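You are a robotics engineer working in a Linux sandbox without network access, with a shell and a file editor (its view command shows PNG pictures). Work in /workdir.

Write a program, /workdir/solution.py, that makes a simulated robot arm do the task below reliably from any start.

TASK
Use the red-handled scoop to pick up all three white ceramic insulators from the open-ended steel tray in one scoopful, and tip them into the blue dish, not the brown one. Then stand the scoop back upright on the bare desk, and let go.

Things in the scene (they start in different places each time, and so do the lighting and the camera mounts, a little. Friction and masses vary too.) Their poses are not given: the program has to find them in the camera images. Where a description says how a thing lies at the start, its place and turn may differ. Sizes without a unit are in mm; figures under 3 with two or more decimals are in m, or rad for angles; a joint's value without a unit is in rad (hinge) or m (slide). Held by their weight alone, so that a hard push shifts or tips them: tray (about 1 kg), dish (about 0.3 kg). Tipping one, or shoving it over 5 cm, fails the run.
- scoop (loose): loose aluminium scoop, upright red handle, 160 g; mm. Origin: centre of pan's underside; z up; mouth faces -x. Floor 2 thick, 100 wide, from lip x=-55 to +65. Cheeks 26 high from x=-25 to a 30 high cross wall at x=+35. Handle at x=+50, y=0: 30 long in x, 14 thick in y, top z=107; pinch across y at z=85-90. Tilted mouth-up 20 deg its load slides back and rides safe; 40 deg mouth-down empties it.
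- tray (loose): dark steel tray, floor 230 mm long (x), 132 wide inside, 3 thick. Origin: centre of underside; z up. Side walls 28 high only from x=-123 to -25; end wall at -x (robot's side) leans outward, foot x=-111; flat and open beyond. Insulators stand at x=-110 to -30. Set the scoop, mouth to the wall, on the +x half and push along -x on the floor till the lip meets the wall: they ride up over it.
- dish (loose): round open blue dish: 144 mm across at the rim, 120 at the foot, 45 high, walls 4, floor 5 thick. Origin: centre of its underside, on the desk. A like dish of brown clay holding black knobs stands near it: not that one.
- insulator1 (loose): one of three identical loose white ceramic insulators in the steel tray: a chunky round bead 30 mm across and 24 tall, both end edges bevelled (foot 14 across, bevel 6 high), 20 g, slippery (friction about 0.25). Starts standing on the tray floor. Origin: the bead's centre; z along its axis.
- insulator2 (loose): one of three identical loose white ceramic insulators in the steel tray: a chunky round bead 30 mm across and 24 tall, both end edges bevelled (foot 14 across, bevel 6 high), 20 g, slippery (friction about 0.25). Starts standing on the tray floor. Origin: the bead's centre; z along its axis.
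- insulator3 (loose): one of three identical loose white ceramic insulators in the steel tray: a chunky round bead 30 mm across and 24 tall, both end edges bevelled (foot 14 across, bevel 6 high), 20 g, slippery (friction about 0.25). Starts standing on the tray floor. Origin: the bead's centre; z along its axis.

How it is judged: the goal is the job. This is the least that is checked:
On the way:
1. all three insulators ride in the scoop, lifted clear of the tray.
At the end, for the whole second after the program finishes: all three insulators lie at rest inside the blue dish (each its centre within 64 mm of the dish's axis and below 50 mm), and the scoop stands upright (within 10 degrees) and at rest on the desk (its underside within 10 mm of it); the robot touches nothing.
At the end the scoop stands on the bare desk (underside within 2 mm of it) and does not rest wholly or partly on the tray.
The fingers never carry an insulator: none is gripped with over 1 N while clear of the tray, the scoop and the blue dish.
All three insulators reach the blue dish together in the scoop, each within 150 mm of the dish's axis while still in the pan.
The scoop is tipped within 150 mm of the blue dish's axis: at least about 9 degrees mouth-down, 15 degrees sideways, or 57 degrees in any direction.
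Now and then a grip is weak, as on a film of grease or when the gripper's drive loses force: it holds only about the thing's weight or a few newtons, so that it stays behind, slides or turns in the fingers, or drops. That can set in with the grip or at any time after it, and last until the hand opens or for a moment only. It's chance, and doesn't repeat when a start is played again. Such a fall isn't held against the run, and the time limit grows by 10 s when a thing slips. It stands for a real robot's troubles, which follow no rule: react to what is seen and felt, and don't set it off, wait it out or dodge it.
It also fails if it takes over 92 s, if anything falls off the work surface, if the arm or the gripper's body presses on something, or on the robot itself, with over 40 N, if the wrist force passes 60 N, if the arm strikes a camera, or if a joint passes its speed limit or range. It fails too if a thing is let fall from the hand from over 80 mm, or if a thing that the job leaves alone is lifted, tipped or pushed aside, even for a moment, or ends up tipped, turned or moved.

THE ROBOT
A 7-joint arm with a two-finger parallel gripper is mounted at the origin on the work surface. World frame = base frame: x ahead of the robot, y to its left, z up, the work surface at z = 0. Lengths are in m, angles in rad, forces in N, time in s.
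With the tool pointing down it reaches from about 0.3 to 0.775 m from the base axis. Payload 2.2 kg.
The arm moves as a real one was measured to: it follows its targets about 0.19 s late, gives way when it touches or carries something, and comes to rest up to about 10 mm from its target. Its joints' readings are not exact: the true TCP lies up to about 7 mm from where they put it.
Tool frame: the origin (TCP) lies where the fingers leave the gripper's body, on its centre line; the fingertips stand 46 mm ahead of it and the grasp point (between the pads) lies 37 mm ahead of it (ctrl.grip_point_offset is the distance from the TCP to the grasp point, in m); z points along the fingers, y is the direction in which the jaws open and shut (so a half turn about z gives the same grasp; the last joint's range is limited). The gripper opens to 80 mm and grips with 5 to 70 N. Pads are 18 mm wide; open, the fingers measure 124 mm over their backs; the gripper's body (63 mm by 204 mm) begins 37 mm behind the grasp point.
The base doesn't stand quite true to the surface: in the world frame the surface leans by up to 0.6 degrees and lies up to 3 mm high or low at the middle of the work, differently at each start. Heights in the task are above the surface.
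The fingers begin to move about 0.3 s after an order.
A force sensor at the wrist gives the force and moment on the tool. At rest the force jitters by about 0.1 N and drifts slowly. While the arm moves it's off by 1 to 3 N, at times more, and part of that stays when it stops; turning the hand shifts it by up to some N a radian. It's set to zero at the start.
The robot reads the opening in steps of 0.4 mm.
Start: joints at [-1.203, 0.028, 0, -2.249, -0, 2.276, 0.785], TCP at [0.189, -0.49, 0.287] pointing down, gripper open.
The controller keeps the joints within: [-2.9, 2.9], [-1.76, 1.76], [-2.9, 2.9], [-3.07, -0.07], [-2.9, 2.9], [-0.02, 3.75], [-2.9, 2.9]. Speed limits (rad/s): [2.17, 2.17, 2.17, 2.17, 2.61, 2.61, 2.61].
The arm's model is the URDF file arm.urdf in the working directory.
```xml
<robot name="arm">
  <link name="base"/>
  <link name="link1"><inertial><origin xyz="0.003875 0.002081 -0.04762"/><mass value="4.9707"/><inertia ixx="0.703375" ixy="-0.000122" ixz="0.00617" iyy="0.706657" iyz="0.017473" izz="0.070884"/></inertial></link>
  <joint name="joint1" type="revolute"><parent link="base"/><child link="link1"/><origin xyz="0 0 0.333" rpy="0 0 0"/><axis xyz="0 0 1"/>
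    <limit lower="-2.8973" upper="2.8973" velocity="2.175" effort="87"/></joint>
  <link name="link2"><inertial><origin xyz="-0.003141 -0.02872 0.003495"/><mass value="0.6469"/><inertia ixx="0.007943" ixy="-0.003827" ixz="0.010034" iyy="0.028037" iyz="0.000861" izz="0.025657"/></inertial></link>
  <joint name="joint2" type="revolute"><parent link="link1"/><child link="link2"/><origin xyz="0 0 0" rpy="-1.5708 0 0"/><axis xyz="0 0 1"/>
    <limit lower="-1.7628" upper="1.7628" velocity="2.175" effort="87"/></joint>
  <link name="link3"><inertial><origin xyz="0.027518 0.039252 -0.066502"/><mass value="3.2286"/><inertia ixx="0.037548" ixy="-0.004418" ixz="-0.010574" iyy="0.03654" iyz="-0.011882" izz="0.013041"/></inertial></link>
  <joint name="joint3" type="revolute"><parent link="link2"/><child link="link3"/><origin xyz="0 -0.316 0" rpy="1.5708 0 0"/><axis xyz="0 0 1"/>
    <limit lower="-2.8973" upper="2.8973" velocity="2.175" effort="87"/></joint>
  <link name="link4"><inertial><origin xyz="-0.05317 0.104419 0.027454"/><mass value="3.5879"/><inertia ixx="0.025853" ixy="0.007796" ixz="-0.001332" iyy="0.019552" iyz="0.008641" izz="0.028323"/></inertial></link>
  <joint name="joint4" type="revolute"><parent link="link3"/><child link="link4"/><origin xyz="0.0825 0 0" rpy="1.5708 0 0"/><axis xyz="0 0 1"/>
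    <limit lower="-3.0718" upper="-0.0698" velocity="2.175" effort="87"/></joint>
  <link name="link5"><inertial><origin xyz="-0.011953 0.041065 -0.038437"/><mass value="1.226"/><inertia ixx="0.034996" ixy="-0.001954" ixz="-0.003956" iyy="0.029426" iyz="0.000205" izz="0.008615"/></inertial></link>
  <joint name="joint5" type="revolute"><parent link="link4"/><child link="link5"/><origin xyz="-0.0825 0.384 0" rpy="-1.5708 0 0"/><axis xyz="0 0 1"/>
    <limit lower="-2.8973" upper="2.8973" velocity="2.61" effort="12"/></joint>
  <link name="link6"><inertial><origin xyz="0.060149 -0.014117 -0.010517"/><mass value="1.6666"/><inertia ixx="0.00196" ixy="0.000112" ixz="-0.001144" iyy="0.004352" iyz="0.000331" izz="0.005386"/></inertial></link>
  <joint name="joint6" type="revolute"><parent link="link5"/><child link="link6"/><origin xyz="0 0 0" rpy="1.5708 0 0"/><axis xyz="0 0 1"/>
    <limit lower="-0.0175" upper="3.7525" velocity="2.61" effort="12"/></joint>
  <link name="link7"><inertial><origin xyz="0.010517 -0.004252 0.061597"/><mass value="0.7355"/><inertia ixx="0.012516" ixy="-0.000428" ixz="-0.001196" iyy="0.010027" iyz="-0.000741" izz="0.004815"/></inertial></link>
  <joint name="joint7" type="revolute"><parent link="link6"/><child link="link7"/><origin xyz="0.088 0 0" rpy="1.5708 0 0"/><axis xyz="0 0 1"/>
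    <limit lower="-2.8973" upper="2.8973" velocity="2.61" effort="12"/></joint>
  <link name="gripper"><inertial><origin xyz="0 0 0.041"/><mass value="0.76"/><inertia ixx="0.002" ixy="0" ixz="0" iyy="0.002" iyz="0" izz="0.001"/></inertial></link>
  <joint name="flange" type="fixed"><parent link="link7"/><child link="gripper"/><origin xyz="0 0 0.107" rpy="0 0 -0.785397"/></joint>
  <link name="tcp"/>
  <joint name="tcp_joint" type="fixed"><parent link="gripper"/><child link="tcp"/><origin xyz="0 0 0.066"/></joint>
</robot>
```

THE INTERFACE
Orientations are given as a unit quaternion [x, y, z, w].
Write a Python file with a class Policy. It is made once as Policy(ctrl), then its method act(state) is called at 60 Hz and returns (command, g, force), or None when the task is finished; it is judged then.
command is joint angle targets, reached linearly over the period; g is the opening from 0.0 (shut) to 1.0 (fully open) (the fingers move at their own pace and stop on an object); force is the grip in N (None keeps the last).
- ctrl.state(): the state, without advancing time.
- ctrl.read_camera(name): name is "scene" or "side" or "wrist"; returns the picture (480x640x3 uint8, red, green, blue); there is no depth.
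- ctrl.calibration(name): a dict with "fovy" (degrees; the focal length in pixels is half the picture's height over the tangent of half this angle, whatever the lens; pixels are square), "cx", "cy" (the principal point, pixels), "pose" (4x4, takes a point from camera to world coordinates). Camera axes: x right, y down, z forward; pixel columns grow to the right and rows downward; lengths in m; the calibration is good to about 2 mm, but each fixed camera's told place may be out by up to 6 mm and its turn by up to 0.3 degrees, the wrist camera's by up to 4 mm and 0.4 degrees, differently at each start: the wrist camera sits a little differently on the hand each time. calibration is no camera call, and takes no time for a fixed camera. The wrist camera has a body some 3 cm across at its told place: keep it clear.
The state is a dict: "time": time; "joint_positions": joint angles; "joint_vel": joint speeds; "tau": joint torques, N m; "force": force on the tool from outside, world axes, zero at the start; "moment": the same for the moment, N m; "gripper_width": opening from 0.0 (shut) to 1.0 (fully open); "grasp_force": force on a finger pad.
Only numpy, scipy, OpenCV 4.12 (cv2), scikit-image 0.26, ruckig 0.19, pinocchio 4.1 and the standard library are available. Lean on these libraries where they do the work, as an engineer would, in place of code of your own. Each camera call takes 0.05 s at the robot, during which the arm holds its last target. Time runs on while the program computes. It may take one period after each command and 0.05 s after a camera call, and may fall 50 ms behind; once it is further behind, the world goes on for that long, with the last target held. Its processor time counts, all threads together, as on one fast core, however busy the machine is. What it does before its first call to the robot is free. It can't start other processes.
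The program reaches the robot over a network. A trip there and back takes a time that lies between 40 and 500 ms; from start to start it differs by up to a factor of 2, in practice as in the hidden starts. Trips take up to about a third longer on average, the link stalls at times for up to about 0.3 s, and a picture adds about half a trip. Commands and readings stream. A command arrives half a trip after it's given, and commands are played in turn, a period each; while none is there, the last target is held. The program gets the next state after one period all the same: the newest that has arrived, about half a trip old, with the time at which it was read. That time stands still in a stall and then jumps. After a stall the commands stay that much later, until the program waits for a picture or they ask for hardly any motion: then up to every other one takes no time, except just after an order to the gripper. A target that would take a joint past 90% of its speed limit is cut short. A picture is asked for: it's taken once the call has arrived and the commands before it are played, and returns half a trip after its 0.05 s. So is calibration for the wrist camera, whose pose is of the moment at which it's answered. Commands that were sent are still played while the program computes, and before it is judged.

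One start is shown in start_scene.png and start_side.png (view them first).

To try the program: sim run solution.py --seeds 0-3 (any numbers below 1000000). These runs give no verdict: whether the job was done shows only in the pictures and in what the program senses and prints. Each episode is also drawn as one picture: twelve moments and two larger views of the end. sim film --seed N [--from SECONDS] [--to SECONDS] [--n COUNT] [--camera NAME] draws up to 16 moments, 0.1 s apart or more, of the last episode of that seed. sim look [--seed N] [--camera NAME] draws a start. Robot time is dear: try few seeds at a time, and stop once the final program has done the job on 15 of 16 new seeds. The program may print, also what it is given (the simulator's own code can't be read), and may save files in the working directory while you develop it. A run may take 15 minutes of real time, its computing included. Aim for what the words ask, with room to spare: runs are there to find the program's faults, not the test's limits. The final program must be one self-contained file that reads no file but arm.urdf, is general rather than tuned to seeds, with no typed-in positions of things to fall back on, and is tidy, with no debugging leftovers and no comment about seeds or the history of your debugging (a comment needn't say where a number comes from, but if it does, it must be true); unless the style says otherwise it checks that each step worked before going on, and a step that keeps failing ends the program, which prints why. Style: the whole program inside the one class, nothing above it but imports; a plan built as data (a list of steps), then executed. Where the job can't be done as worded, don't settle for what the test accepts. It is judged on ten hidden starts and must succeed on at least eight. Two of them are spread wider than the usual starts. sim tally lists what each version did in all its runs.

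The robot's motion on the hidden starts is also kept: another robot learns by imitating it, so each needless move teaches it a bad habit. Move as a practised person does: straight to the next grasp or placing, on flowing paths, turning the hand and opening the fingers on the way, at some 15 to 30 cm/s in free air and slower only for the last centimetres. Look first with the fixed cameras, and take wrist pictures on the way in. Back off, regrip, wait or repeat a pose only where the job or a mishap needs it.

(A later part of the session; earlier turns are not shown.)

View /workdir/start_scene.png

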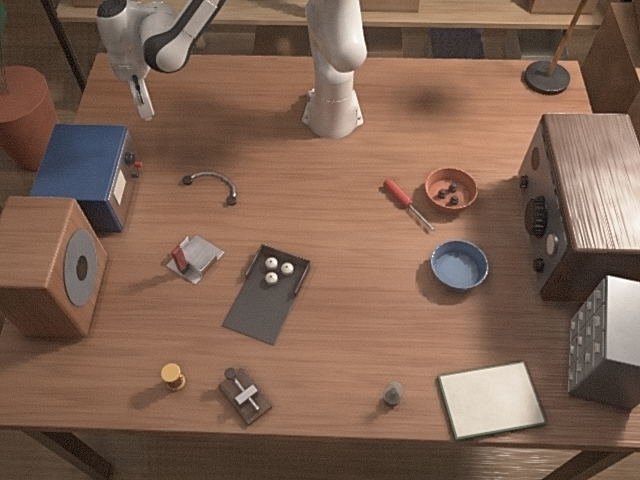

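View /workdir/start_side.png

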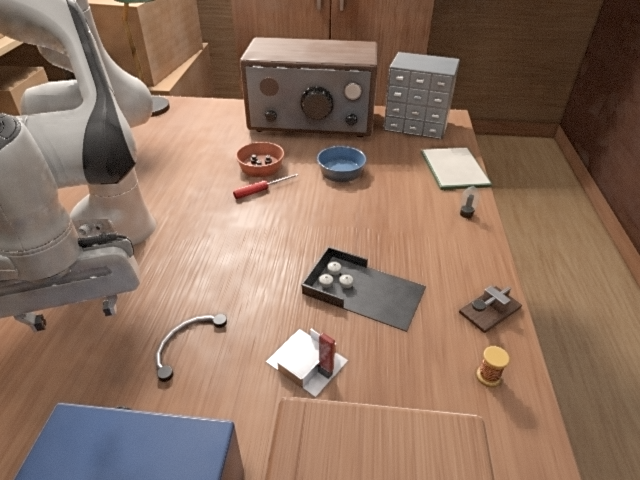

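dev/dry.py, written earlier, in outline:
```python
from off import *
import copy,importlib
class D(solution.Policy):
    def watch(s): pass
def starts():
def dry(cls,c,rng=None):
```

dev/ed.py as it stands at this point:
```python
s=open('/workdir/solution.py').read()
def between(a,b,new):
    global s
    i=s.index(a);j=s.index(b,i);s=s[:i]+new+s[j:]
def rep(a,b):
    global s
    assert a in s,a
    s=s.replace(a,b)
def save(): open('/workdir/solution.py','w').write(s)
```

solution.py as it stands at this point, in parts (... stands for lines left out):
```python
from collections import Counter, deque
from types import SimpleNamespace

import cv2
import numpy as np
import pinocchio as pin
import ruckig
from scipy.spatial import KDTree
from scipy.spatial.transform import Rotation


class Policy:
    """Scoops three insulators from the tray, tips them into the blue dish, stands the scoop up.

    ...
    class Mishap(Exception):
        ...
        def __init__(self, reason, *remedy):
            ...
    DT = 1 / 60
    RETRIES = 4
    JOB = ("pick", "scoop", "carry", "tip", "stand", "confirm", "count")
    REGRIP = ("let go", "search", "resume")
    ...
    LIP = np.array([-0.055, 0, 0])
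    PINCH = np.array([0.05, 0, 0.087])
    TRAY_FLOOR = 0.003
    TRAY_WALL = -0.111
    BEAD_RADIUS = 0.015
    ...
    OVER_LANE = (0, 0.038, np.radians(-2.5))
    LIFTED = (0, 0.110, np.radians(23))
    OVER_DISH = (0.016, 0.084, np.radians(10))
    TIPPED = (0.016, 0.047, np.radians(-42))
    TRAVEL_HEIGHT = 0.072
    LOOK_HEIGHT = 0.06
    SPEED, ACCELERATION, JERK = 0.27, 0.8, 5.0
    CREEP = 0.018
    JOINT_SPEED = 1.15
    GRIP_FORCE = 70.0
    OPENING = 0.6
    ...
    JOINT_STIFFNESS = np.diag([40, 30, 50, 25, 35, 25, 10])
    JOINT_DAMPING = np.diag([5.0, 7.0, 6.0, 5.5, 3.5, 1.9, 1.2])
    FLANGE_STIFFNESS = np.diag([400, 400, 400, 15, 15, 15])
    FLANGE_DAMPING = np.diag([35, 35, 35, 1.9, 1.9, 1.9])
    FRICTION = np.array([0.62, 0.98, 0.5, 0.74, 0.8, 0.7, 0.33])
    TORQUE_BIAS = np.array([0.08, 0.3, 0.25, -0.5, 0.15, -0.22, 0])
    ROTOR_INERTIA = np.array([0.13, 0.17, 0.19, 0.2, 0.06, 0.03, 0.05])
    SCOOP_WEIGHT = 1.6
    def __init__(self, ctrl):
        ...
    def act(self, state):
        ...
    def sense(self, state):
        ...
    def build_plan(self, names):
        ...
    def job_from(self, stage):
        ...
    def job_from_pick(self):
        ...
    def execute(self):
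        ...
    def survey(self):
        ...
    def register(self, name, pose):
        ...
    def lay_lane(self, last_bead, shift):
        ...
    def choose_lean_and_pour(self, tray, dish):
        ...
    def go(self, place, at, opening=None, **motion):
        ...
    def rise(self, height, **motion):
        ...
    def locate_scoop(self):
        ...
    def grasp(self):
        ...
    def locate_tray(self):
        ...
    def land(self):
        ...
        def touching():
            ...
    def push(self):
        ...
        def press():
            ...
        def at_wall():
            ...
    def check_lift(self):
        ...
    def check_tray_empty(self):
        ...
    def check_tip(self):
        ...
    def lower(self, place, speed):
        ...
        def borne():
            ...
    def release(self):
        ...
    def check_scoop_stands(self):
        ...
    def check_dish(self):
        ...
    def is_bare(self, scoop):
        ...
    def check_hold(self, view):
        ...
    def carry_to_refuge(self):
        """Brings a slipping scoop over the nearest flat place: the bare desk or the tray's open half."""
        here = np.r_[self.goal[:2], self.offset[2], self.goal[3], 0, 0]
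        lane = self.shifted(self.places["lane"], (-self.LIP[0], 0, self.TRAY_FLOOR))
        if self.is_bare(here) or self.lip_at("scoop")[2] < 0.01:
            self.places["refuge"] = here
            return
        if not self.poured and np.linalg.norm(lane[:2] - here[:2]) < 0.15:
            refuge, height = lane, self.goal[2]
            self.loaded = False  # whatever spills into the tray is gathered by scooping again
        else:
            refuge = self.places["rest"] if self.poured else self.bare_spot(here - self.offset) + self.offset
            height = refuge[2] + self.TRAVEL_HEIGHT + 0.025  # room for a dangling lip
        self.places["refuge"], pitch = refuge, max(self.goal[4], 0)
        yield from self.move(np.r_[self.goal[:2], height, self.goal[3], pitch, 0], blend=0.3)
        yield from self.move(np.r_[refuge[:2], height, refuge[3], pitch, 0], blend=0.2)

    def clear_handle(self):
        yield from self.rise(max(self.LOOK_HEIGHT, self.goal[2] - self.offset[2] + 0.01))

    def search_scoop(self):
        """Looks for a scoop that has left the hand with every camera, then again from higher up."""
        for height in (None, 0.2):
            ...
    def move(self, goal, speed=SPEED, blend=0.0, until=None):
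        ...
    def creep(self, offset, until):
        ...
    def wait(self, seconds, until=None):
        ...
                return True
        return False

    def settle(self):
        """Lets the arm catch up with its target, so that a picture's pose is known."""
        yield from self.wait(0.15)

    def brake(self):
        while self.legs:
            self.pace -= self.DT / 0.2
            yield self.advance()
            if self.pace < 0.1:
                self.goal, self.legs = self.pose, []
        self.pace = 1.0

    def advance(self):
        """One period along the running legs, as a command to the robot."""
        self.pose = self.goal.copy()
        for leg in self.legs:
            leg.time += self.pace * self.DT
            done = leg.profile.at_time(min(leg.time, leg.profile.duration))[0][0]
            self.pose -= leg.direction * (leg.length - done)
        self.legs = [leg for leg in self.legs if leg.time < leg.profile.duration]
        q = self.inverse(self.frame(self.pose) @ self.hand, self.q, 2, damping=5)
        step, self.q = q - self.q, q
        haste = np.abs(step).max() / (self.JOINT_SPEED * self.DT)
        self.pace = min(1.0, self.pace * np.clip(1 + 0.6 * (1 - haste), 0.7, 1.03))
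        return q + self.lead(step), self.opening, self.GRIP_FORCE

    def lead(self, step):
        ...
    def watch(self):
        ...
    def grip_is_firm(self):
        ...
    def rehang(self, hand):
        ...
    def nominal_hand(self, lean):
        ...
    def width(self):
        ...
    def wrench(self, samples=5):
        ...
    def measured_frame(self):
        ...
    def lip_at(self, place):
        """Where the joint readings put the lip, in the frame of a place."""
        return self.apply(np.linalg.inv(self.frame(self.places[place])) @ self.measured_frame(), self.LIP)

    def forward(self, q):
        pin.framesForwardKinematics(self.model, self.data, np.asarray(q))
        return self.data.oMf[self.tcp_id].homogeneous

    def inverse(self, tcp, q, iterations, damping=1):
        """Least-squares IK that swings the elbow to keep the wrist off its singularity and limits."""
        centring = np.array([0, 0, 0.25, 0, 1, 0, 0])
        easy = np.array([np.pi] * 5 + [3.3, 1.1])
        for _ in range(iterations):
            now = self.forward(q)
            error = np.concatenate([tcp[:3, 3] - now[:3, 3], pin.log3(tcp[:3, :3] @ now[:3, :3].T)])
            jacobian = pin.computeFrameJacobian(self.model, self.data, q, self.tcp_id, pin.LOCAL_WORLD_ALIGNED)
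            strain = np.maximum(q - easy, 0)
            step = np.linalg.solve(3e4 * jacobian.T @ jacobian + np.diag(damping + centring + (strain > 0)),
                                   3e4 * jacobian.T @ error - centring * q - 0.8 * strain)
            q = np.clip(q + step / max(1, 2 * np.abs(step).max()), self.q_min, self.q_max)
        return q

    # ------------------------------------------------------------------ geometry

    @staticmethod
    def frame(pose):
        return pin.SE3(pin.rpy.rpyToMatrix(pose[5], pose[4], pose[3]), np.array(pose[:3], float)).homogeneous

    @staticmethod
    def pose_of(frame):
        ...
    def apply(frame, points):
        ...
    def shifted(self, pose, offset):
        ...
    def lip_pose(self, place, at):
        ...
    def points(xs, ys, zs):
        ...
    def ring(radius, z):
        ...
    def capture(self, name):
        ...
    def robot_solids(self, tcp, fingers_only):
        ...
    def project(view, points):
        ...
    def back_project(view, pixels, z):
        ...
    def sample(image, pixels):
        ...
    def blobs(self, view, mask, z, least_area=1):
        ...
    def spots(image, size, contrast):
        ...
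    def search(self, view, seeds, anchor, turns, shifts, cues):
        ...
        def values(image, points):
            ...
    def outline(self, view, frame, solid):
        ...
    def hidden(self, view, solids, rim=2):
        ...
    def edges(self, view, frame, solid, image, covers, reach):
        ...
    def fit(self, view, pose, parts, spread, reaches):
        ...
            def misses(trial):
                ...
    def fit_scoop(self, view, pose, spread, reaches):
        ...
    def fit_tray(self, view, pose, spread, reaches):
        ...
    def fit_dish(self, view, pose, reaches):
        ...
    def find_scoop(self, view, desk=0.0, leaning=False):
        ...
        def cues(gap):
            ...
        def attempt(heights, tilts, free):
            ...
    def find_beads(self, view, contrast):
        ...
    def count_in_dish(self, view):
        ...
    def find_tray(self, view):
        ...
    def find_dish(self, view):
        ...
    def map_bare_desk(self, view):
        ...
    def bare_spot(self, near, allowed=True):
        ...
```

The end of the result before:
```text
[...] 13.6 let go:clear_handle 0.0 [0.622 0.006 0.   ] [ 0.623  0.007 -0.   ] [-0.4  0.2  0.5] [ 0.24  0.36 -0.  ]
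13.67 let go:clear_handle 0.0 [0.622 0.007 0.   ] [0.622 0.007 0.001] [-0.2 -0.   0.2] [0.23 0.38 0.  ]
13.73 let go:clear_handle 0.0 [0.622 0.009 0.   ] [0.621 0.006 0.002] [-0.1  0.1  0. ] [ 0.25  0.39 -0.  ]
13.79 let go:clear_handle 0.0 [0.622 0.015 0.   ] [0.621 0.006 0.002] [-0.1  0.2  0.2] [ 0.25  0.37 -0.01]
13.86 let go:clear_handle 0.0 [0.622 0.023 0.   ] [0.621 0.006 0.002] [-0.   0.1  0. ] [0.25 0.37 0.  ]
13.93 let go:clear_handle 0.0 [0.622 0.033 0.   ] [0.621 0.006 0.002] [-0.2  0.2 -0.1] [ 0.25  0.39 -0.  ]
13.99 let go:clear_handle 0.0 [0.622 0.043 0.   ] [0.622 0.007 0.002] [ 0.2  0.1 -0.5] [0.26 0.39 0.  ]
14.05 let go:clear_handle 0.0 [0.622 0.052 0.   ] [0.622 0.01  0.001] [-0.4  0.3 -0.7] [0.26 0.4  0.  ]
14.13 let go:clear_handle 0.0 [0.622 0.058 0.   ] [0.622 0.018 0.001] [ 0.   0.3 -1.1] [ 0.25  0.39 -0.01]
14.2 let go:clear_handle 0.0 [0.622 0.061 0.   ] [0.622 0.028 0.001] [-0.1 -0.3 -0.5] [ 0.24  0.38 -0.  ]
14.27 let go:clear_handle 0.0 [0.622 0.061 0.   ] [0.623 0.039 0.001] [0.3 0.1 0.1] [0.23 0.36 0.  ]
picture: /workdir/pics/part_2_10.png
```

```bash
cd /workdir; cat > dev/dry3.py <<'E'
from dry import *
import pinocchio as pin
def mk(lm,wall):
  class V(D):
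    def inverse(self,tcp,q,iterations,damping=1):
        centring = np.array([0, 0, 0.25, 0, 1, 0, 0]);easy = np.array([np.pi] * 5 + [3.3, 1.1])
        for _ in range(iterations):
            now = self.forward(q)
            error = np.concatenate([tcp[:3, 3] - now[:3, 3], pin.log3(tcp[:3, :3] @ now[:3, :3].T)])
            jacobian = pin.computeFrameJacobian(self.model, self.data, q, self.tcp_id, pin.LOCAL_WORLD_ALIGNED)
            strain = np.maximum(q - easy, 0)
            over=q-np.clip(q,self.q_min,self.q_max)
            d=damping+(lm*np.linalg.norm(error[:3]) if over.any() else 0)
            step = np.linalg.solve(3e4 * jacobian.T @ jacobian + np.diag(d + centring + (strain > 0)+wall*(over!=0)),3e4 * jacobian.T @ error - centring * q - 0.8 * strain-wall*over)
            q = q + step / max(1, 2 * np.abs(step).max())
        return q
  return V
def far(cls):
    c=starts()[0];out=[]
    for x,y,yaw in((.635,-.13,-.05),(.685,-.136,-.08),(.72,.1,.5),(.75,-.2,-.6),(.3,0,0),(.4,.4,-1.5),(.5,-.3,1.5)):
        p=cls(c);p.state=c.st;p.survey();p.rehang(p.nominal_hand(0));Q=[];err=[]
        for g in ([.55,0,.1,0,0,0],[x,y,.01,yaw,0,0],[x,y,.09,yaw,.4,0],None,[x,y,.09,yaw,-.7,0],[.55,.3,.09,-.5,.1,0]):
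            for i,r in enumerate(p.wait(1) if g is None else p.move(np.array(g))):
                Q.append(p.q);err.append(np.linalg.norm((p.forward(p.q)-p.frame(p.pose)@p.hand)[:3,3]))
                if i>900:break
        Q=np.array(Q);v=np.diff(Q,axis=0)*60;a=np.diff(v,axis=0)*60
        out.append([len(Q)/60,np.abs(v).max(),np.abs(a).max(),1000*max(err),1000*err[-1],np.minimum(Q-p.q_min,p.q_max-Q).min()])
    return np.array(out)
if __name__=='__main__':
  print(far(D))
  for a in((0,1e4),(3e3,1e4),(1e4,1e4),(3e4,1e4),(1e4,1e3)): print(a);print(far(mk(*a)))
E
OMP_NUM_THREADS=1 python dev/dry3.py
```

```text
[[  11.483    3.033  116.184   67.006    0.019    0.   ]
 [  50.283   14.976 1318.998  191.519   19.733    0.   ]
 [  50.333   18.143 1529.218  197.872   16.674    0.   ]
 [  64.017   17.398 1525.889  189.159  188.15     0.   ]
 [  19.45    25.921  904.176  362.38     0.019    0.   ]
 [  11.933    1.371    8.922    0.12     0.019    0.045]
 [  12.867    1.379    8.329    0.13     0.019    0.528]]
(0, 10000.0)
[[  11.467    4.832  187.988    9.691    0.019   -0.004]
 [  11.65    10.274  615.528   58.585    0.019   -0.008]
 [  10.933    8.872  439.267   77.985    0.019   -0.003]
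 [  11.583   10.318  618.157  126.386    0.019   -0.005]
 [  32.867   57.72  3398.88    84.668    0.019   -0.128]
 [  11.933    1.371    8.922    0.12     0.019    0.045]
 [  12.867    1.379    8.329    0.13     0.019    0.528]]
(3000.0, 10000.0)
[[  11.467    4.833  187.99     9.691    0.019   -0.004]
 [  11.65    10.273  615.497   58.585    0.019   -0.008]
 [  10.933    8.873  439.506   77.986    0.019   -0.003]
 [  11.583   10.37   621.274  126.387    0.019   -0.005]
 [  22.983   32.658 1454.032   65.453    0.019   -0.064]
 [  11.933    1.371    8.922    0.12     0.019    0.045]
 [  12.867    1.379    8.329    0.13     0.019    0.528]]
(10000.0, 10000.0)
[[ 11.467   4.833 187.985   9.691   0.019  -0.004]
 [ 11.65   10.273 615.45   58.585   0.019  -0.008]
 [ 10.85   12.759 764.571  77.988   0.019  -0.003]
 [ 11.583  10.401 623.147 126.391   0.019  -0.005]
 [ 23.25    8.238 226.653 107.721   0.072  -0.105]
 [ 11.933   1.371   8.922   0.12    0.019   0.045]
 [ 12.867   1.379   8.329   0.13    0.019   0.528]]
(30000.0, 10000.0)
[[ 11.467   4.833 187.964   9.691   0.019  -0.004]
 [ 11.65   10.271 615.318  58.586   0.019  -0.008]
 [ 10.85   12.759 764.542  77.99    0.019  -0.003]
 [ 11.6    10.086 604.212 126.395   0.019  -0.005]
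 [ 23.183   6.278 286.112 107.726   0.458  -0.105]
 [ 11.933   1.371   8.922   0.12    0.019   0.045]
 [ 12.867   1.379   8.329   0.13    0.019   0.528]]
(10000.0, 1000.0)
[[ 11.467   4.812 187.381   9.64    0.019  -0.004]
 [ 11.65   10.361 612.663  58.373   0.019  -0.02 ]
 [ 10.867  12.239 725.019  77.737   0.019  -0.024]
 [ 11.633   6.527 376.479 126.083   0.019  -0.033]
 [ 23.167   5.966 115.905  34.281   0.049  -0.331]
 [ 11.933   1.371   8.922   0.12    0.019   0.045]
 [ 12.867   1.379   8.329   0.13    0.019   0.528]]
```

```bash
cd /workdir; cat > dev/dry4.py <<'E'
from dry3 import *
from scipy.optimize import lsq_linear
from multiprocessing import Pool
def mk(lm,dm,share,floor):
  class V(D):
    def inverse(self,tcp,q,iterations,damping=1):
        centring = np.array([0, 0, 0.25, 0, 1, 0, 0]);easy = np.array([np.pi] * 5 + [3.3, 1.1])
        stride,sh,damping=(.5,1,1) if damping==1 else (1.5/120,share,dm)
        for _ in range(iterations):
            now = self.forward(q)
            error = np.concatenate([tcp[:3, 3] - now[:3, 3], pin.log3(tcp[:3, :3] @ now[:3, :3].T)])
            jacobian = pin.computeFrameJacobian(self.model, self.data, q, self.tcp_id, pin.LOCAL_WORLD_ALIGNED)
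            strain = np.maximum(q - easy, 0)
            w=np.sqrt(damping*(1+lm*np.linalg.norm(error[:3]))+centring+(strain>0))
            b=[np.clip(sh*(l-q),-stride,stride) for l in(self.q_min,self.q_max)]
            q=q+lsq_linear(np.r_[170*jacobian,np.diag(w)],np.r_[170*error,-(centring*q+.8*strain)/w],b,method='bvls').x
        return q
    def advance(self):
        r=super().advance();self.pace=max(self.pace,floor);return r
  return V
def f(a):
    R=far(mk(*a));t=time.process_time();report(mk(*a),str(a)+'\n'+str(R));print(time.process_time()-t)
with Pool(4) as P_: P_.map(f,[(1000,3,.1,.2),(3000,3,.1,.2),(3000,3,.05,.2),(6000,3,.07,.2)])
E
OMP_NUM_THREADS=1 OPENBLAS_NUM_THREADS=1 python dev/dry4.py
```

```text
(1000, 3, 0.1, 0.2)
[[ 11.35    1.5    89.54    9.698   0.02    0.   ]
 [ 11.683   1.5    96.94   58.621   0.02    0.   ]
 [ 10.933   1.5   100.984  78.032   0.02    0.   ]
 [ 12.017   1.5   102.08  126.46    0.02    0.   ]
 [ 14.817   1.5    54.711  89.143   0.02    0.   ]
 [ 11.7     1.5    29.829   0.121   0.02    0.047]
 [ 12.583   1.5    14.627   0.055   0.02    0.528]] 
 med [ 0.591  1.186  0.931  1.236  1.369 11.211 18.3    0.399  0.052  4.968] 
 max [ 1.356  1.227  1.23   1.5    1.5   90.607 20.167  0.655 21.293  8.293] 
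 min [ 0.457  1.059  0.444  0.924  1.229  7.208 16.917  0.     0.041  3.935]
(3000, 3, 0.1, 0.2)
[[ 11.933   1.5    89.37    9.699   0.02    0.   ]
 [ 11.883   1.5    45.     58.621   0.02    0.   ]
 [ 10.833   1.5    56.972  78.035   0.02    0.   ]
 [ 11.783   1.5    69.078 126.464   0.02    0.   ]
 [ 12.85    1.5   101.04  271.187 271.187   0.   ]
 [ 11.95    1.5    30.718   1.165   0.02    0.001]
 [ 12.617   1.5    19.234   0.06    0.02    0.528]] 
 med [ 0.598  1.186  0.911  1.234  1.334 13.101 18.308  0.406  0.077  4.879] 
 max [ 1.001  1.211  1.294  1.5    1.5   73.38  20.083  0.72  35.354  7.195] 
 min [ 0.448  1.058  0.33   0.923  1.223  7.471 17.133  0.     0.047  3.929]
(6000, 3, 0.07, 0.2)
[[ 11.917   1.5    89.121   9.724   0.02    0.   ]
 [ 11.85    1.5    45.     58.622   0.02    0.   ]
 [ 10.883   1.5    55.187  78.038   0.02    0.   ]
 [ 11.583   1.5    55.672 126.469   0.02    0.   ]
 [ 13.133   1.5    52.825 241.861 241.861   0.   ]
 [ 11.783   1.5    27.848   0.964   0.02    0.002]
 [ 12.433   1.5    14.014   0.195   0.02    0.528]] 
 med [ 0.617  1.186  0.792  1.428  1.315 16.184 18.258  0.386  0.163  4.695] 
 max [ 1.001  1.211  1.275  1.5    1.5   77.937 21.267  0.63  28.414  7.59 ] 
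 min [ 0.439  1.059  0.342  0.924  1.269 12.114 17.017  0.     0.069  3.684]
(3000, 3, 0.05, 0.2)
[[ 11.817   1.5    89.372   9.856   0.02    0.   ]
 [ 11.783   1.5    47.495  58.633   0.02    0.   ]
 [ 10.55    1.5    62.315  78.065   0.02    0.   ]
 [ 11.6     1.5    60.519 126.465   0.02    0.   ]
 [ 13.317   1.5   108.25  241.861 241.861   0.   ]
 [ 11.967   1.5    30.718   0.321   0.02    0.011]
 [ 12.617   1.5    19.234   0.06    0.02    0.528]] 
 med [ 0.598  1.186  0.911  1.234  1.334 13.101 18.308  0.406  0.077  4.879] 
 max [ 1.001  1.211  1.294  1.5    1.5   76.417 20.133  0.72  31.943  7.197] 
 min [ 0.448  1.058  0.33   0.923  1.223  7.471 17.133  0.     0.047  3.929]
62.19854820799999
70.00408028999999
85.003913655
81.141029675
```

```bash
cd /workdir; cat > dev/dry4.py <<'E'
from dry3 import *
from scipy.optimize import lsq_linear
from multiprocessing import Pool
def mk(lm,dm,share,floor):
  class V(D):
    def inverse(self,tcp,q,iterations,damping=1):
        centring = np.array([0, 0, 0.25, 0, 1, 0, 0]);easy = np.array([np.pi] * 5 + [3.3, 1.1])
        if damping==1: lo,hi,k=self.q_min,self.q_max,0
        else: damping,k=dm,lm;lo,hi=(q+np.clip(share*(l-q),-1.5/60,1.5/60) for l in(self.q_min,self.q_max))
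        for _ in range(iterations):
            now = self.forward(q)
            error = np.concatenate([tcp[:3, 3] - now[:3, 3], pin.log3(tcp[:3, :3] @ now[:3, :3].T)])
            jacobian = pin.computeFrameJacobian(self.model, self.data, q, self.tcp_id, pin.LOCAL_WORLD_ALIGNED)
            strain = np.maximum(q - easy, 0)
            w=np.sqrt(damping+k*max(np.linalg.norm(error[:3])-.008,0)+centring+(strain>0))
            step=lsq_linear(np.r_[170*jacobian,np.diag(w)],np.r_[170*error,-(centring*q+.8*strain)/w],(lo-q,hi-q),method='bvls').x
            q=q+step/max(1,2*np.abs(step).max())
        return q
    def advance(self):
        r=super().advance();self.pace=max(self.pace,floor);return r
  return V
def f(a):
    R=far(mk(*a));t=time.process_time();report(mk(*a),str(a)+'\n'+str(R));print(time.process_time()-t)
with Pool(4) as P_: P_.map(f,[(1e4,5,.1,.15),(3e3,5,.1,.15),(1e4,5,.06,.15),(3e4,5,.08,.1)])
E
OMP_NUM_THREADS=1 OPENBLAS_NUM_THREADS=1 python dev/dry4.py
```

```text
(3000.0, 5, 0.1, 0.15)
[[ 11.35    1.5    90.002   9.834   0.02    0.   ]
 [ 11.367   1.5    56.805  58.631   0.02    0.   ]
 [ 10.65    1.5    77.73   78.044   0.02    0.   ]
 [ 11.65    1.5   144.577 126.46    0.02    0.   ]
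 [ 15.35    1.5   109.376  71.948   0.02    0.   ]
 [ 11.833   1.371   8.922   0.125   0.02    0.045]
 [ 12.867   1.379   8.329   0.135   0.02    0.528]] 
 med [ 0.591  1.186  0.735  1.223  1.279  7.362 18.183  0.41   0.044  4.833] 
 max [ 1.001  1.21   1.253  1.5    1.347 12.508 19.9    0.73   0.254  7.793] 
 min [ 0.47   1.035  0.445  0.924  1.234  6.636 16.983  0.219  0.036  3.615]
(30000.0, 5, 0.08, 0.1)
[[ 11.483   1.5    90.015  10.067   0.02    0.   ]
 [ 11.433   1.5    56.802  58.679   0.02    0.   ]
 [ 10.683   1.5    49.823  78.105   0.02    0.   ]
 [ 11.633   1.5    53.639 126.471   0.02    0.   ]
 [ 14.033   1.5    66.95  271.192 271.192   0.   ]
 [ 11.917   1.371   8.922   0.125   0.02    0.048]
 [ 12.867   1.379   8.329   0.135   0.02    0.528]] 
 med [ 0.591  1.186  0.735  1.223  1.279  7.352 18.183  0.41   0.044  4.833] 
 max [ 1.001  1.21   1.253  1.5    1.347 12.508 20.05   0.73   0.254  7.793] 
 min [ 0.47   1.035  0.445  0.924  1.234  6.636 16.983  0.219  0.036  3.615]
(10000.0, 5, 0.1, 0.15)
[[ 11.35    1.5    90.002   9.834   0.02    0.   ]
 [ 11.367   1.5    56.807  58.631   0.02    0.   ]
 [ 10.6     1.5    46.559  78.046   0.02    0.   ]
 [ 11.567   1.5    91.281 126.464   0.02    0.   ]
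 [ 15.7     1.5    60.864 116.109   0.02    0.   ]
 [ 11.833   1.371   8.922   0.125   0.02    0.045]
 [ 12.867   1.379   8.329   0.135   0.02    0.528]] 
 med [ 0.591  1.186  0.735  1.223  1.279  7.362 18.183  0.41   0.044  4.833] 
 max [ 1.001  1.21   1.253  1.5    1.347 12.508 19.9    0.73   0.254  7.793] 
 min [ 0.47   1.035  0.445  0.924  1.234  6.636 16.983  0.219  0.036  3.615]
(10000.0, 5, 0.06, 0.15)
[[ 11.25    1.5    90.129  10.819   0.02    0.001]
 [ 11.117   1.5    56.835  58.959   0.02    0.   ]
 [ 10.317   1.5    46.587  78.501   0.02    0.   ]
 [ 11.417   1.5    91.29  126.493   0.02    0.   ]
 [ 15.7     1.5    56.454 119.361   0.02    0.   ]
 [ 11.85    1.5    21.255   0.125   0.02    0.059]
 [ 12.867   1.379   8.329   0.135   0.02    0.528]] 
 med [ 0.591  1.186  0.735  1.223  1.279  7.362 18.183  0.41   0.044  4.833] 
 max [ 1.001  1.21   1.253  1.5    1.347 12.508 19.9    0.73   0.254  7.793] 
 min [ 0.47   1.035  0.445  0.924  1.234  6.636 16.983  0.219  0.036  3.615]
47.45070978299999
52.727147478999996
55.37782685300001
57.618246928000005
```

```bash
cd /workdir; python - <<'E'
import sys;sys.path.insert(0,'dev')
from ed import *
between("    def inverse(self, tcp, q, iterations","    # ------------------------------------------------------------------ geometry",'''    def inverse(self, tcp, q, iterations, follow=False):
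        """Least-squares IK that swings the elbow to keep the wrist off its singularity and limits.

        To `follow` a path, it moves no further than one period allows and slows down before a limit."""
        centring = np.array([0, 0, 0.25, 0, 1, 0, 0])
        easy = np.array([np.pi] * 5 + [3.3, 1.1])
        bounds, stride = np.array([self.q_min, self.q_max]), 1.3 * self.JOINT_SPEED * self.DT
        if follow:
            bounds = q + np.clip(0.1 * (bounds - q), -stride, stride)
        for _ in range(iterations):
            now = self.forward(q)
            error = np.concatenate([tcp[:3, 3] - now[:3, 3], pin.log3(tcp[:3, :3] @ now[:3, :3].T)])
            jacobian = pin.computeFrameJacobian(self.model, self.data, q, self.tcp_id, pin.LOCAL_WORLD_ALIGNED)
            strain = np.maximum(q - easy, 0)
            damping = 5 + 1e4 * max(np.linalg.norm(error[:3]) - 0.008, 0) if follow else 1  # calm when out of reach
            weights = np.sqrt(damping + centring + (strain > 0))
            step = lsq_linear(np.r_[170 * jacobian, np.diag(weights)],
                              np.r_[170 * error, -(centring * q + 0.8 * strain) / weights], bounds - q, "bvls").x
            q = q + step / max(1, 2 * np.abs(step).max())
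        return q

''')
rep("self.q, 2, damping=5)","self.q, 2, follow=True)")
rep("self.pace = min(1.0, self.pace * np.clip(1 + 0.6 * (1 - haste), 0.7, 1.03))","self.pace = np.clip(self.pace * min(1 + 0.6 * (1 - haste), 1.03), 0.15, 1)")
rep("from scipy.spatial import KDTree","from scipy.optimize import lsq_linear\nfrom scipy.spatial import KDTree")
between("    def brake(self):","    def advance",'''    def brake(self):
        for pace in np.linspace(self.pace, 0, 12):
            if self.legs:
                self.pace = pace
                yield self.advance()
                self.goal, self.legs = (self.goal, self.legs) if pace else (self.pose, [])
        self.pace = 1.0

''')
between("        if not self.poured and np.linalg.norm(lane[:2]","    def clear_handle",'''        if not self.poured and np.linalg.norm(lane[:2] - here[:2]) < 0.15:
            refuge, height = lane, self.goal[2]
        else:
            refuge = self.places["rest"] if self.poured else self.bare_spot(here - self.offset) + self.offset
            height = refuge[2] + self.TRAVEL_HEIGHT + 0.025  # room for a dangling lip
        self.places["refuge"], pitch = refuge, max(self.goal[4], 0)
        yield from self.move(np.r_[self.goal[:2], height, self.goal[3], pitch, 0], blend=0.3)
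        yield from self.move(np.r_[refuge[:2], height, refuge[3], min(pitch, 0.15), 0], blend=0.2)

''')
between("    def brake(self):","    def advance",'''    def brake(self):
        if self.legs:
            for pace in np.linspace(self.pace, 0, 12):
                self.pace = pace
                yield self.advance()
            self.goal, self.legs = self.pose, []
        self.pace = 1.0

''')
save()
E
cat > dev/dry5.py <<'E'
from dry3 import *
print(far(D));report(D,'now')
c=starts()[0];p=D(c);p.state=c.st;t=time.process_time();p.survey();print('survey',time.process_time()-t);p.rehang(p.nominal_hand(0))
x,y,yaw=.685,-.136,-.08
for g in ([.55,0,.1,0,0,0],[x,y,.01,yaw,0,0]): list(p.move(np.array(g)))
t=time.process_time();n=0
for g in ([x,y,.09,yaw,.4,0],None,[.58,.37,.09,-.9,.17,0]):
  q=p.q
  for i,r in enumerate(p.wait(.5) if g is None else p.move(np.array(g),speed=.13 if g[1]<0 else .24)):
    n+=1
    if i%5==0: print(i,(p.q-q)*60,round(p.pace,2),1000*(p.forward(p.q)-p.frame(p.pose)@p.hand)[:3,3])
    q=p.q
print('ms per period',1000*(time.process_time()-t)/n)
E
OMP_NUM_THREADS=1 OPENBLAS_NUM_THREADS=1 python dev/dry5.py
```

```text
[[ 11.35    1.495  89.702   9.834   0.02    0.   ]
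 [ 11.367   1.495  56.145  58.631   0.02    0.   ]
 [ 10.6     1.495  51.215  78.046   0.02    0.   ]
 [ 11.567   1.495  89.645 126.464   0.02    0.   ]
 [ 15.717   1.495  56.934 116.139   0.02    0.   ]
 [ 11.833   1.371   8.922   0.125   0.02    0.045]
 [ 12.867   1.379   8.329   0.135   0.02    0.528]]
now 
 med [ 0.591  1.186  0.735  1.223  1.279  7.362 18.183  0.41   0.044  4.833] 
 max [ 1.001  1.21   1.253  1.495  1.347 12.508 19.9    0.73   0.254  7.793] 
 min [ 0.47   1.035  0.445  0.924  1.234  6.636 16.983  0.219  0.036  3.615]
survey 0.2112065560000005
0 [-0.003  0.001  0.004  0.002 -0.004 -0.003  0.002] 1.0 [-0.  0.  0.]
5 [ 0.008  0.08  -0.006  0.215 -0.008 -0.24   0.009] 1.0 [-0.  0.  0.]
10 [ 0.032  0.315 -0.028  0.815 -0.02  -0.875  0.025] 1.0 [-0.001  0.     0.   ]
15 [ 0.042  0.542 -0.041  1.293 -0.019 -1.269  0.025] 0.81 [-0.002  0.     0.   ]
20 [ 0.032  0.551 -0.036  1.23  -0.008 -1.094  0.013] 0.61 [-0.002  0.001  0.   ]
25 [ 0.022  0.579 -0.029  1.229 -0.004 -0.99   0.008] 0.5 [-0.004  0.001 -0.   ]
30 [ 0.013  0.613 -0.023  1.25  -0.002 -0.907  0.004] 0.4 [-0.007  0.001 -0.   ]
35 [ 0.007  0.571 -0.017  1.136  0.    -0.765  0.001] 0.31 [-0.145  0.027 -0.003]
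40 [ 0.015  0.312 -0.033  0.671  0.01  -0.578 -0.001] 0.36 [-2.704  0.492 -0.06 ]
45 [ 0.02   0.157 -0.039  0.396  0.012 -0.49  -0.001] 0.42 [-7.526  1.364 -0.202]
50 [ 0.015  0.063 -0.018  0.234 -0.012 -0.461  0.005] 0.49 [-13.894   2.504  -0.448]
55 [ 0.018  0.006 -0.02   0.138 -0.014 -0.468  0.004] 0.56 [-21.615   3.871  -0.821]
60 [ 0.021 -0.03  -0.023  0.082 -0.017 -0.499  0.003] 0.65 [-30.702   5.459  -1.355]
65 [ 0.023 -0.045 -0.026  0.048 -0.018 -0.507  0.001] 0.76 [-40.857   7.207  -2.057]
70 [ 0.02  -0.039 -0.024  0.028 -0.013 -0.417 -0.001] 0.88 [-50.418   8.829  -2.806]
75 [ 0.01  -0.013 -0.016  0.017 -0.001 -0.185 -0.002] 1.0 [-56.271   9.809  -3.301]
80 [ 0.003  0.004 -0.009  0.01   0.007 -0.019 -0.002] 1.0 [-57.659  10.04   -3.421]
0 [ 0.003  0.004 -0.009  0.007  0.007 -0.003 -0.002] 1.0 [-57.669  10.042  -3.422]
5 [ 0.002  0.002 -0.008  0.004  0.007 -0.002 -0.002] 1.0 [-57.662  10.041  -3.422]
10 [ 0.002  0.001 -0.007  0.003  0.006 -0.001 -0.002] 1.0 [-57.659  10.04   -3.422]
15 [ 0.002  0.001 -0.007  0.001  0.006 -0.001 -0.001] 1.0 [-57.657  10.039  -3.421]
20 [ 0.002  0.001 -0.006  0.001  0.005 -0.    -0.001] 1.0 [-57.655  10.039  -3.421]
25 [ 0.002  0.    -0.006  0.001  0.005 -0.    -0.001] 1.0 [-57.654  10.039  -3.421]
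0 [ 0.002  0.    -0.005  0.     0.005 -0.    -0.001] 1.0 [-57.652  10.038  -3.421]
5 [ 0.015 -0.002  0.002  0.     0.019  0.004  0.05 ] 1.0 [-57.291   9.94   -3.404]
10 [ 0.05  -0.007  0.022  0.     0.054  0.014  0.184] 1.0 [-55.42    9.436  -3.313]
15 [ 0.094 -0.013  0.049  0.     0.093  0.029  0.348] 1.0 [-51.195   8.341  -3.102]
20 [ 0.137 -0.018  0.077  0.     0.124  0.05   0.504] 1.0 [-44.565   6.74   -2.755]
25 [ 0.161 -0.02   0.097  0.     0.128  0.069  0.59 ] 1.0 [-36.251   4.939  -2.294]
30 [ 0.166 -0.019  0.113  0.     0.109  0.082  0.606] 1.0 [-27.458   3.292  -1.777]
35 [ 0.165 -0.017  0.137  0.     0.078  0.093  0.616] 1.0 [-18.683   1.923  -1.234]
40 [ 0.132 -0.015  0.265  0.    -0.044  0.106  0.648] 1.0 [-9.962  0.851 -0.67 ]
45 [ 0.151 -0.011  0.231  0.    -0.026  0.116  0.647] 1.0 [-1.327  0.089 -0.091]
50 [ 0.084 -0.824  0.002 -1.495  0.11   0.755  0.304] 0.45 [ 2.693 -0.141  0.187]
55 [-0.062 -0.666  0.164 -1.222 -0.082  0.593  0.142] 0.2 [ 0.005 -0.     0.   ]
60 [-0.    -0.205  0.086 -0.374 -0.027  0.203  0.148] 0.23 [ 0.002 -0.     0.   ]
65 [ 0.018 -0.217  0.059 -0.395  0.001  0.218  0.161] 0.26 [ 0.001 -0.     0.   ]
70 [ 0.04  -0.232  0.032 -0.418  0.031  0.235  0.176] 0.31 [ 0.001 -0.001 -0.   ]
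75 [ 0.061 -0.246  0.014 -0.443  0.053  0.253  0.198] 0.36 [ 0.001 -0.001 -0.   ]
80 [ 0.08  -0.262  0.004 -0.47   0.07   0.275  0.225] 0.41 [ 0.001 -0.002 -0.   ]
85 [ 0.101 -0.278 -0.003 -0.497  0.085  0.298  0.259] 0.48 [ 0.    -0.003 -0.   ]
90 [ 0.127 -0.295 -0.011 -0.526  0.101  0.324  0.298] 0.55 [ 0.    -0.004 -0.   ]
95 [ 0.158 -0.313 -0.021 -0.555  0.118  0.352  0.344] 0.64 [ 0.    -0.005 -0.001]
100 [ 0.197 -0.33  -0.033 -0.583  0.138  0.383  0.398] 0.74 [-0.    -0.006 -0.001]
105 [ 0.247 -0.346 -0.049 -0.609  0.16   0.417  0.462] 0.86 [-0.    -0.007 -0.001]
110 [ 0.309 -0.36  -0.069 -0.631  0.184  0.452  0.537] 1.0 [-0.001 -0.009 -0.001]
115 [ 0.349 -0.331 -0.094 -0.577  0.193  0.435  0.555] 1.0 [-0.001 -0.011 -0.002]
120 [ 0.379 -0.295 -0.116 -0.513  0.194  0.407  0.557] 1.0 [-0.001 -0.012 -0.002]
125 [ 0.407 -0.261 -0.135 -0.454  0.193  0.381  0.562] 1.0 [-0.001 -0.014 -0.002]
130 [ 0.433 -0.23  -0.153 -0.399  0.19   0.356  0.569] 1.0 [-0.001 -0.016 -0.002]
135 [ 0.459 -0.199 -0.171 -0.346  0.186  0.331  0.576] 1.0 [-0.    -0.018 -0.003]
140 [ 0.483 -0.169 -0.188 -0.296  0.182  0.307  0.585] 1.0 [-0.    -0.02  -0.003]
145 [ 0.506 -0.139 -0.206 -0.247  0.177  0.282  0.593] 1.0 [ 0.    -0.022 -0.004]
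150 [ 0.527 -0.109 -0.223 -0.198  0.173  0.256  0.603] 1.0 [ 0.001 -0.024 -0.004]
155 [ 0.547 -0.078 -0.24  -0.149  0.168  0.229  0.612] 1.0 [ 0.001 -0.026 -0.004]
160 [ 0.564 -0.047 -0.257 -0.1    0.164  0.201  0.622] 1.0 [ 0.002 -0.028 -0.005]
165 [ 0.561 -0.015 -0.269 -0.049  0.159  0.164  0.603] 1.0 [ 0.003 -0.03  -0.005]
170 [ 0.487  0.013 -0.257 -0.005  0.147  0.109  0.486] 1.0 [ 0.003 -0.032 -0.006]
175 [ 0.35   0.022 -0.211  0.015  0.123  0.054  0.302] 1.0 [ 0.004 -0.034 -0.006]
180 [ 0.198  0.017 -0.145  0.013  0.09   0.016  0.119] 1.0 [ 0.004 -0.034 -0.007]
185 [ 0.079  0.008 -0.079  0.005  0.054 -0.004  0.003] 1.0 [ 0.004 -0.035 -0.007]
ms per period 0.7521268448844869
```

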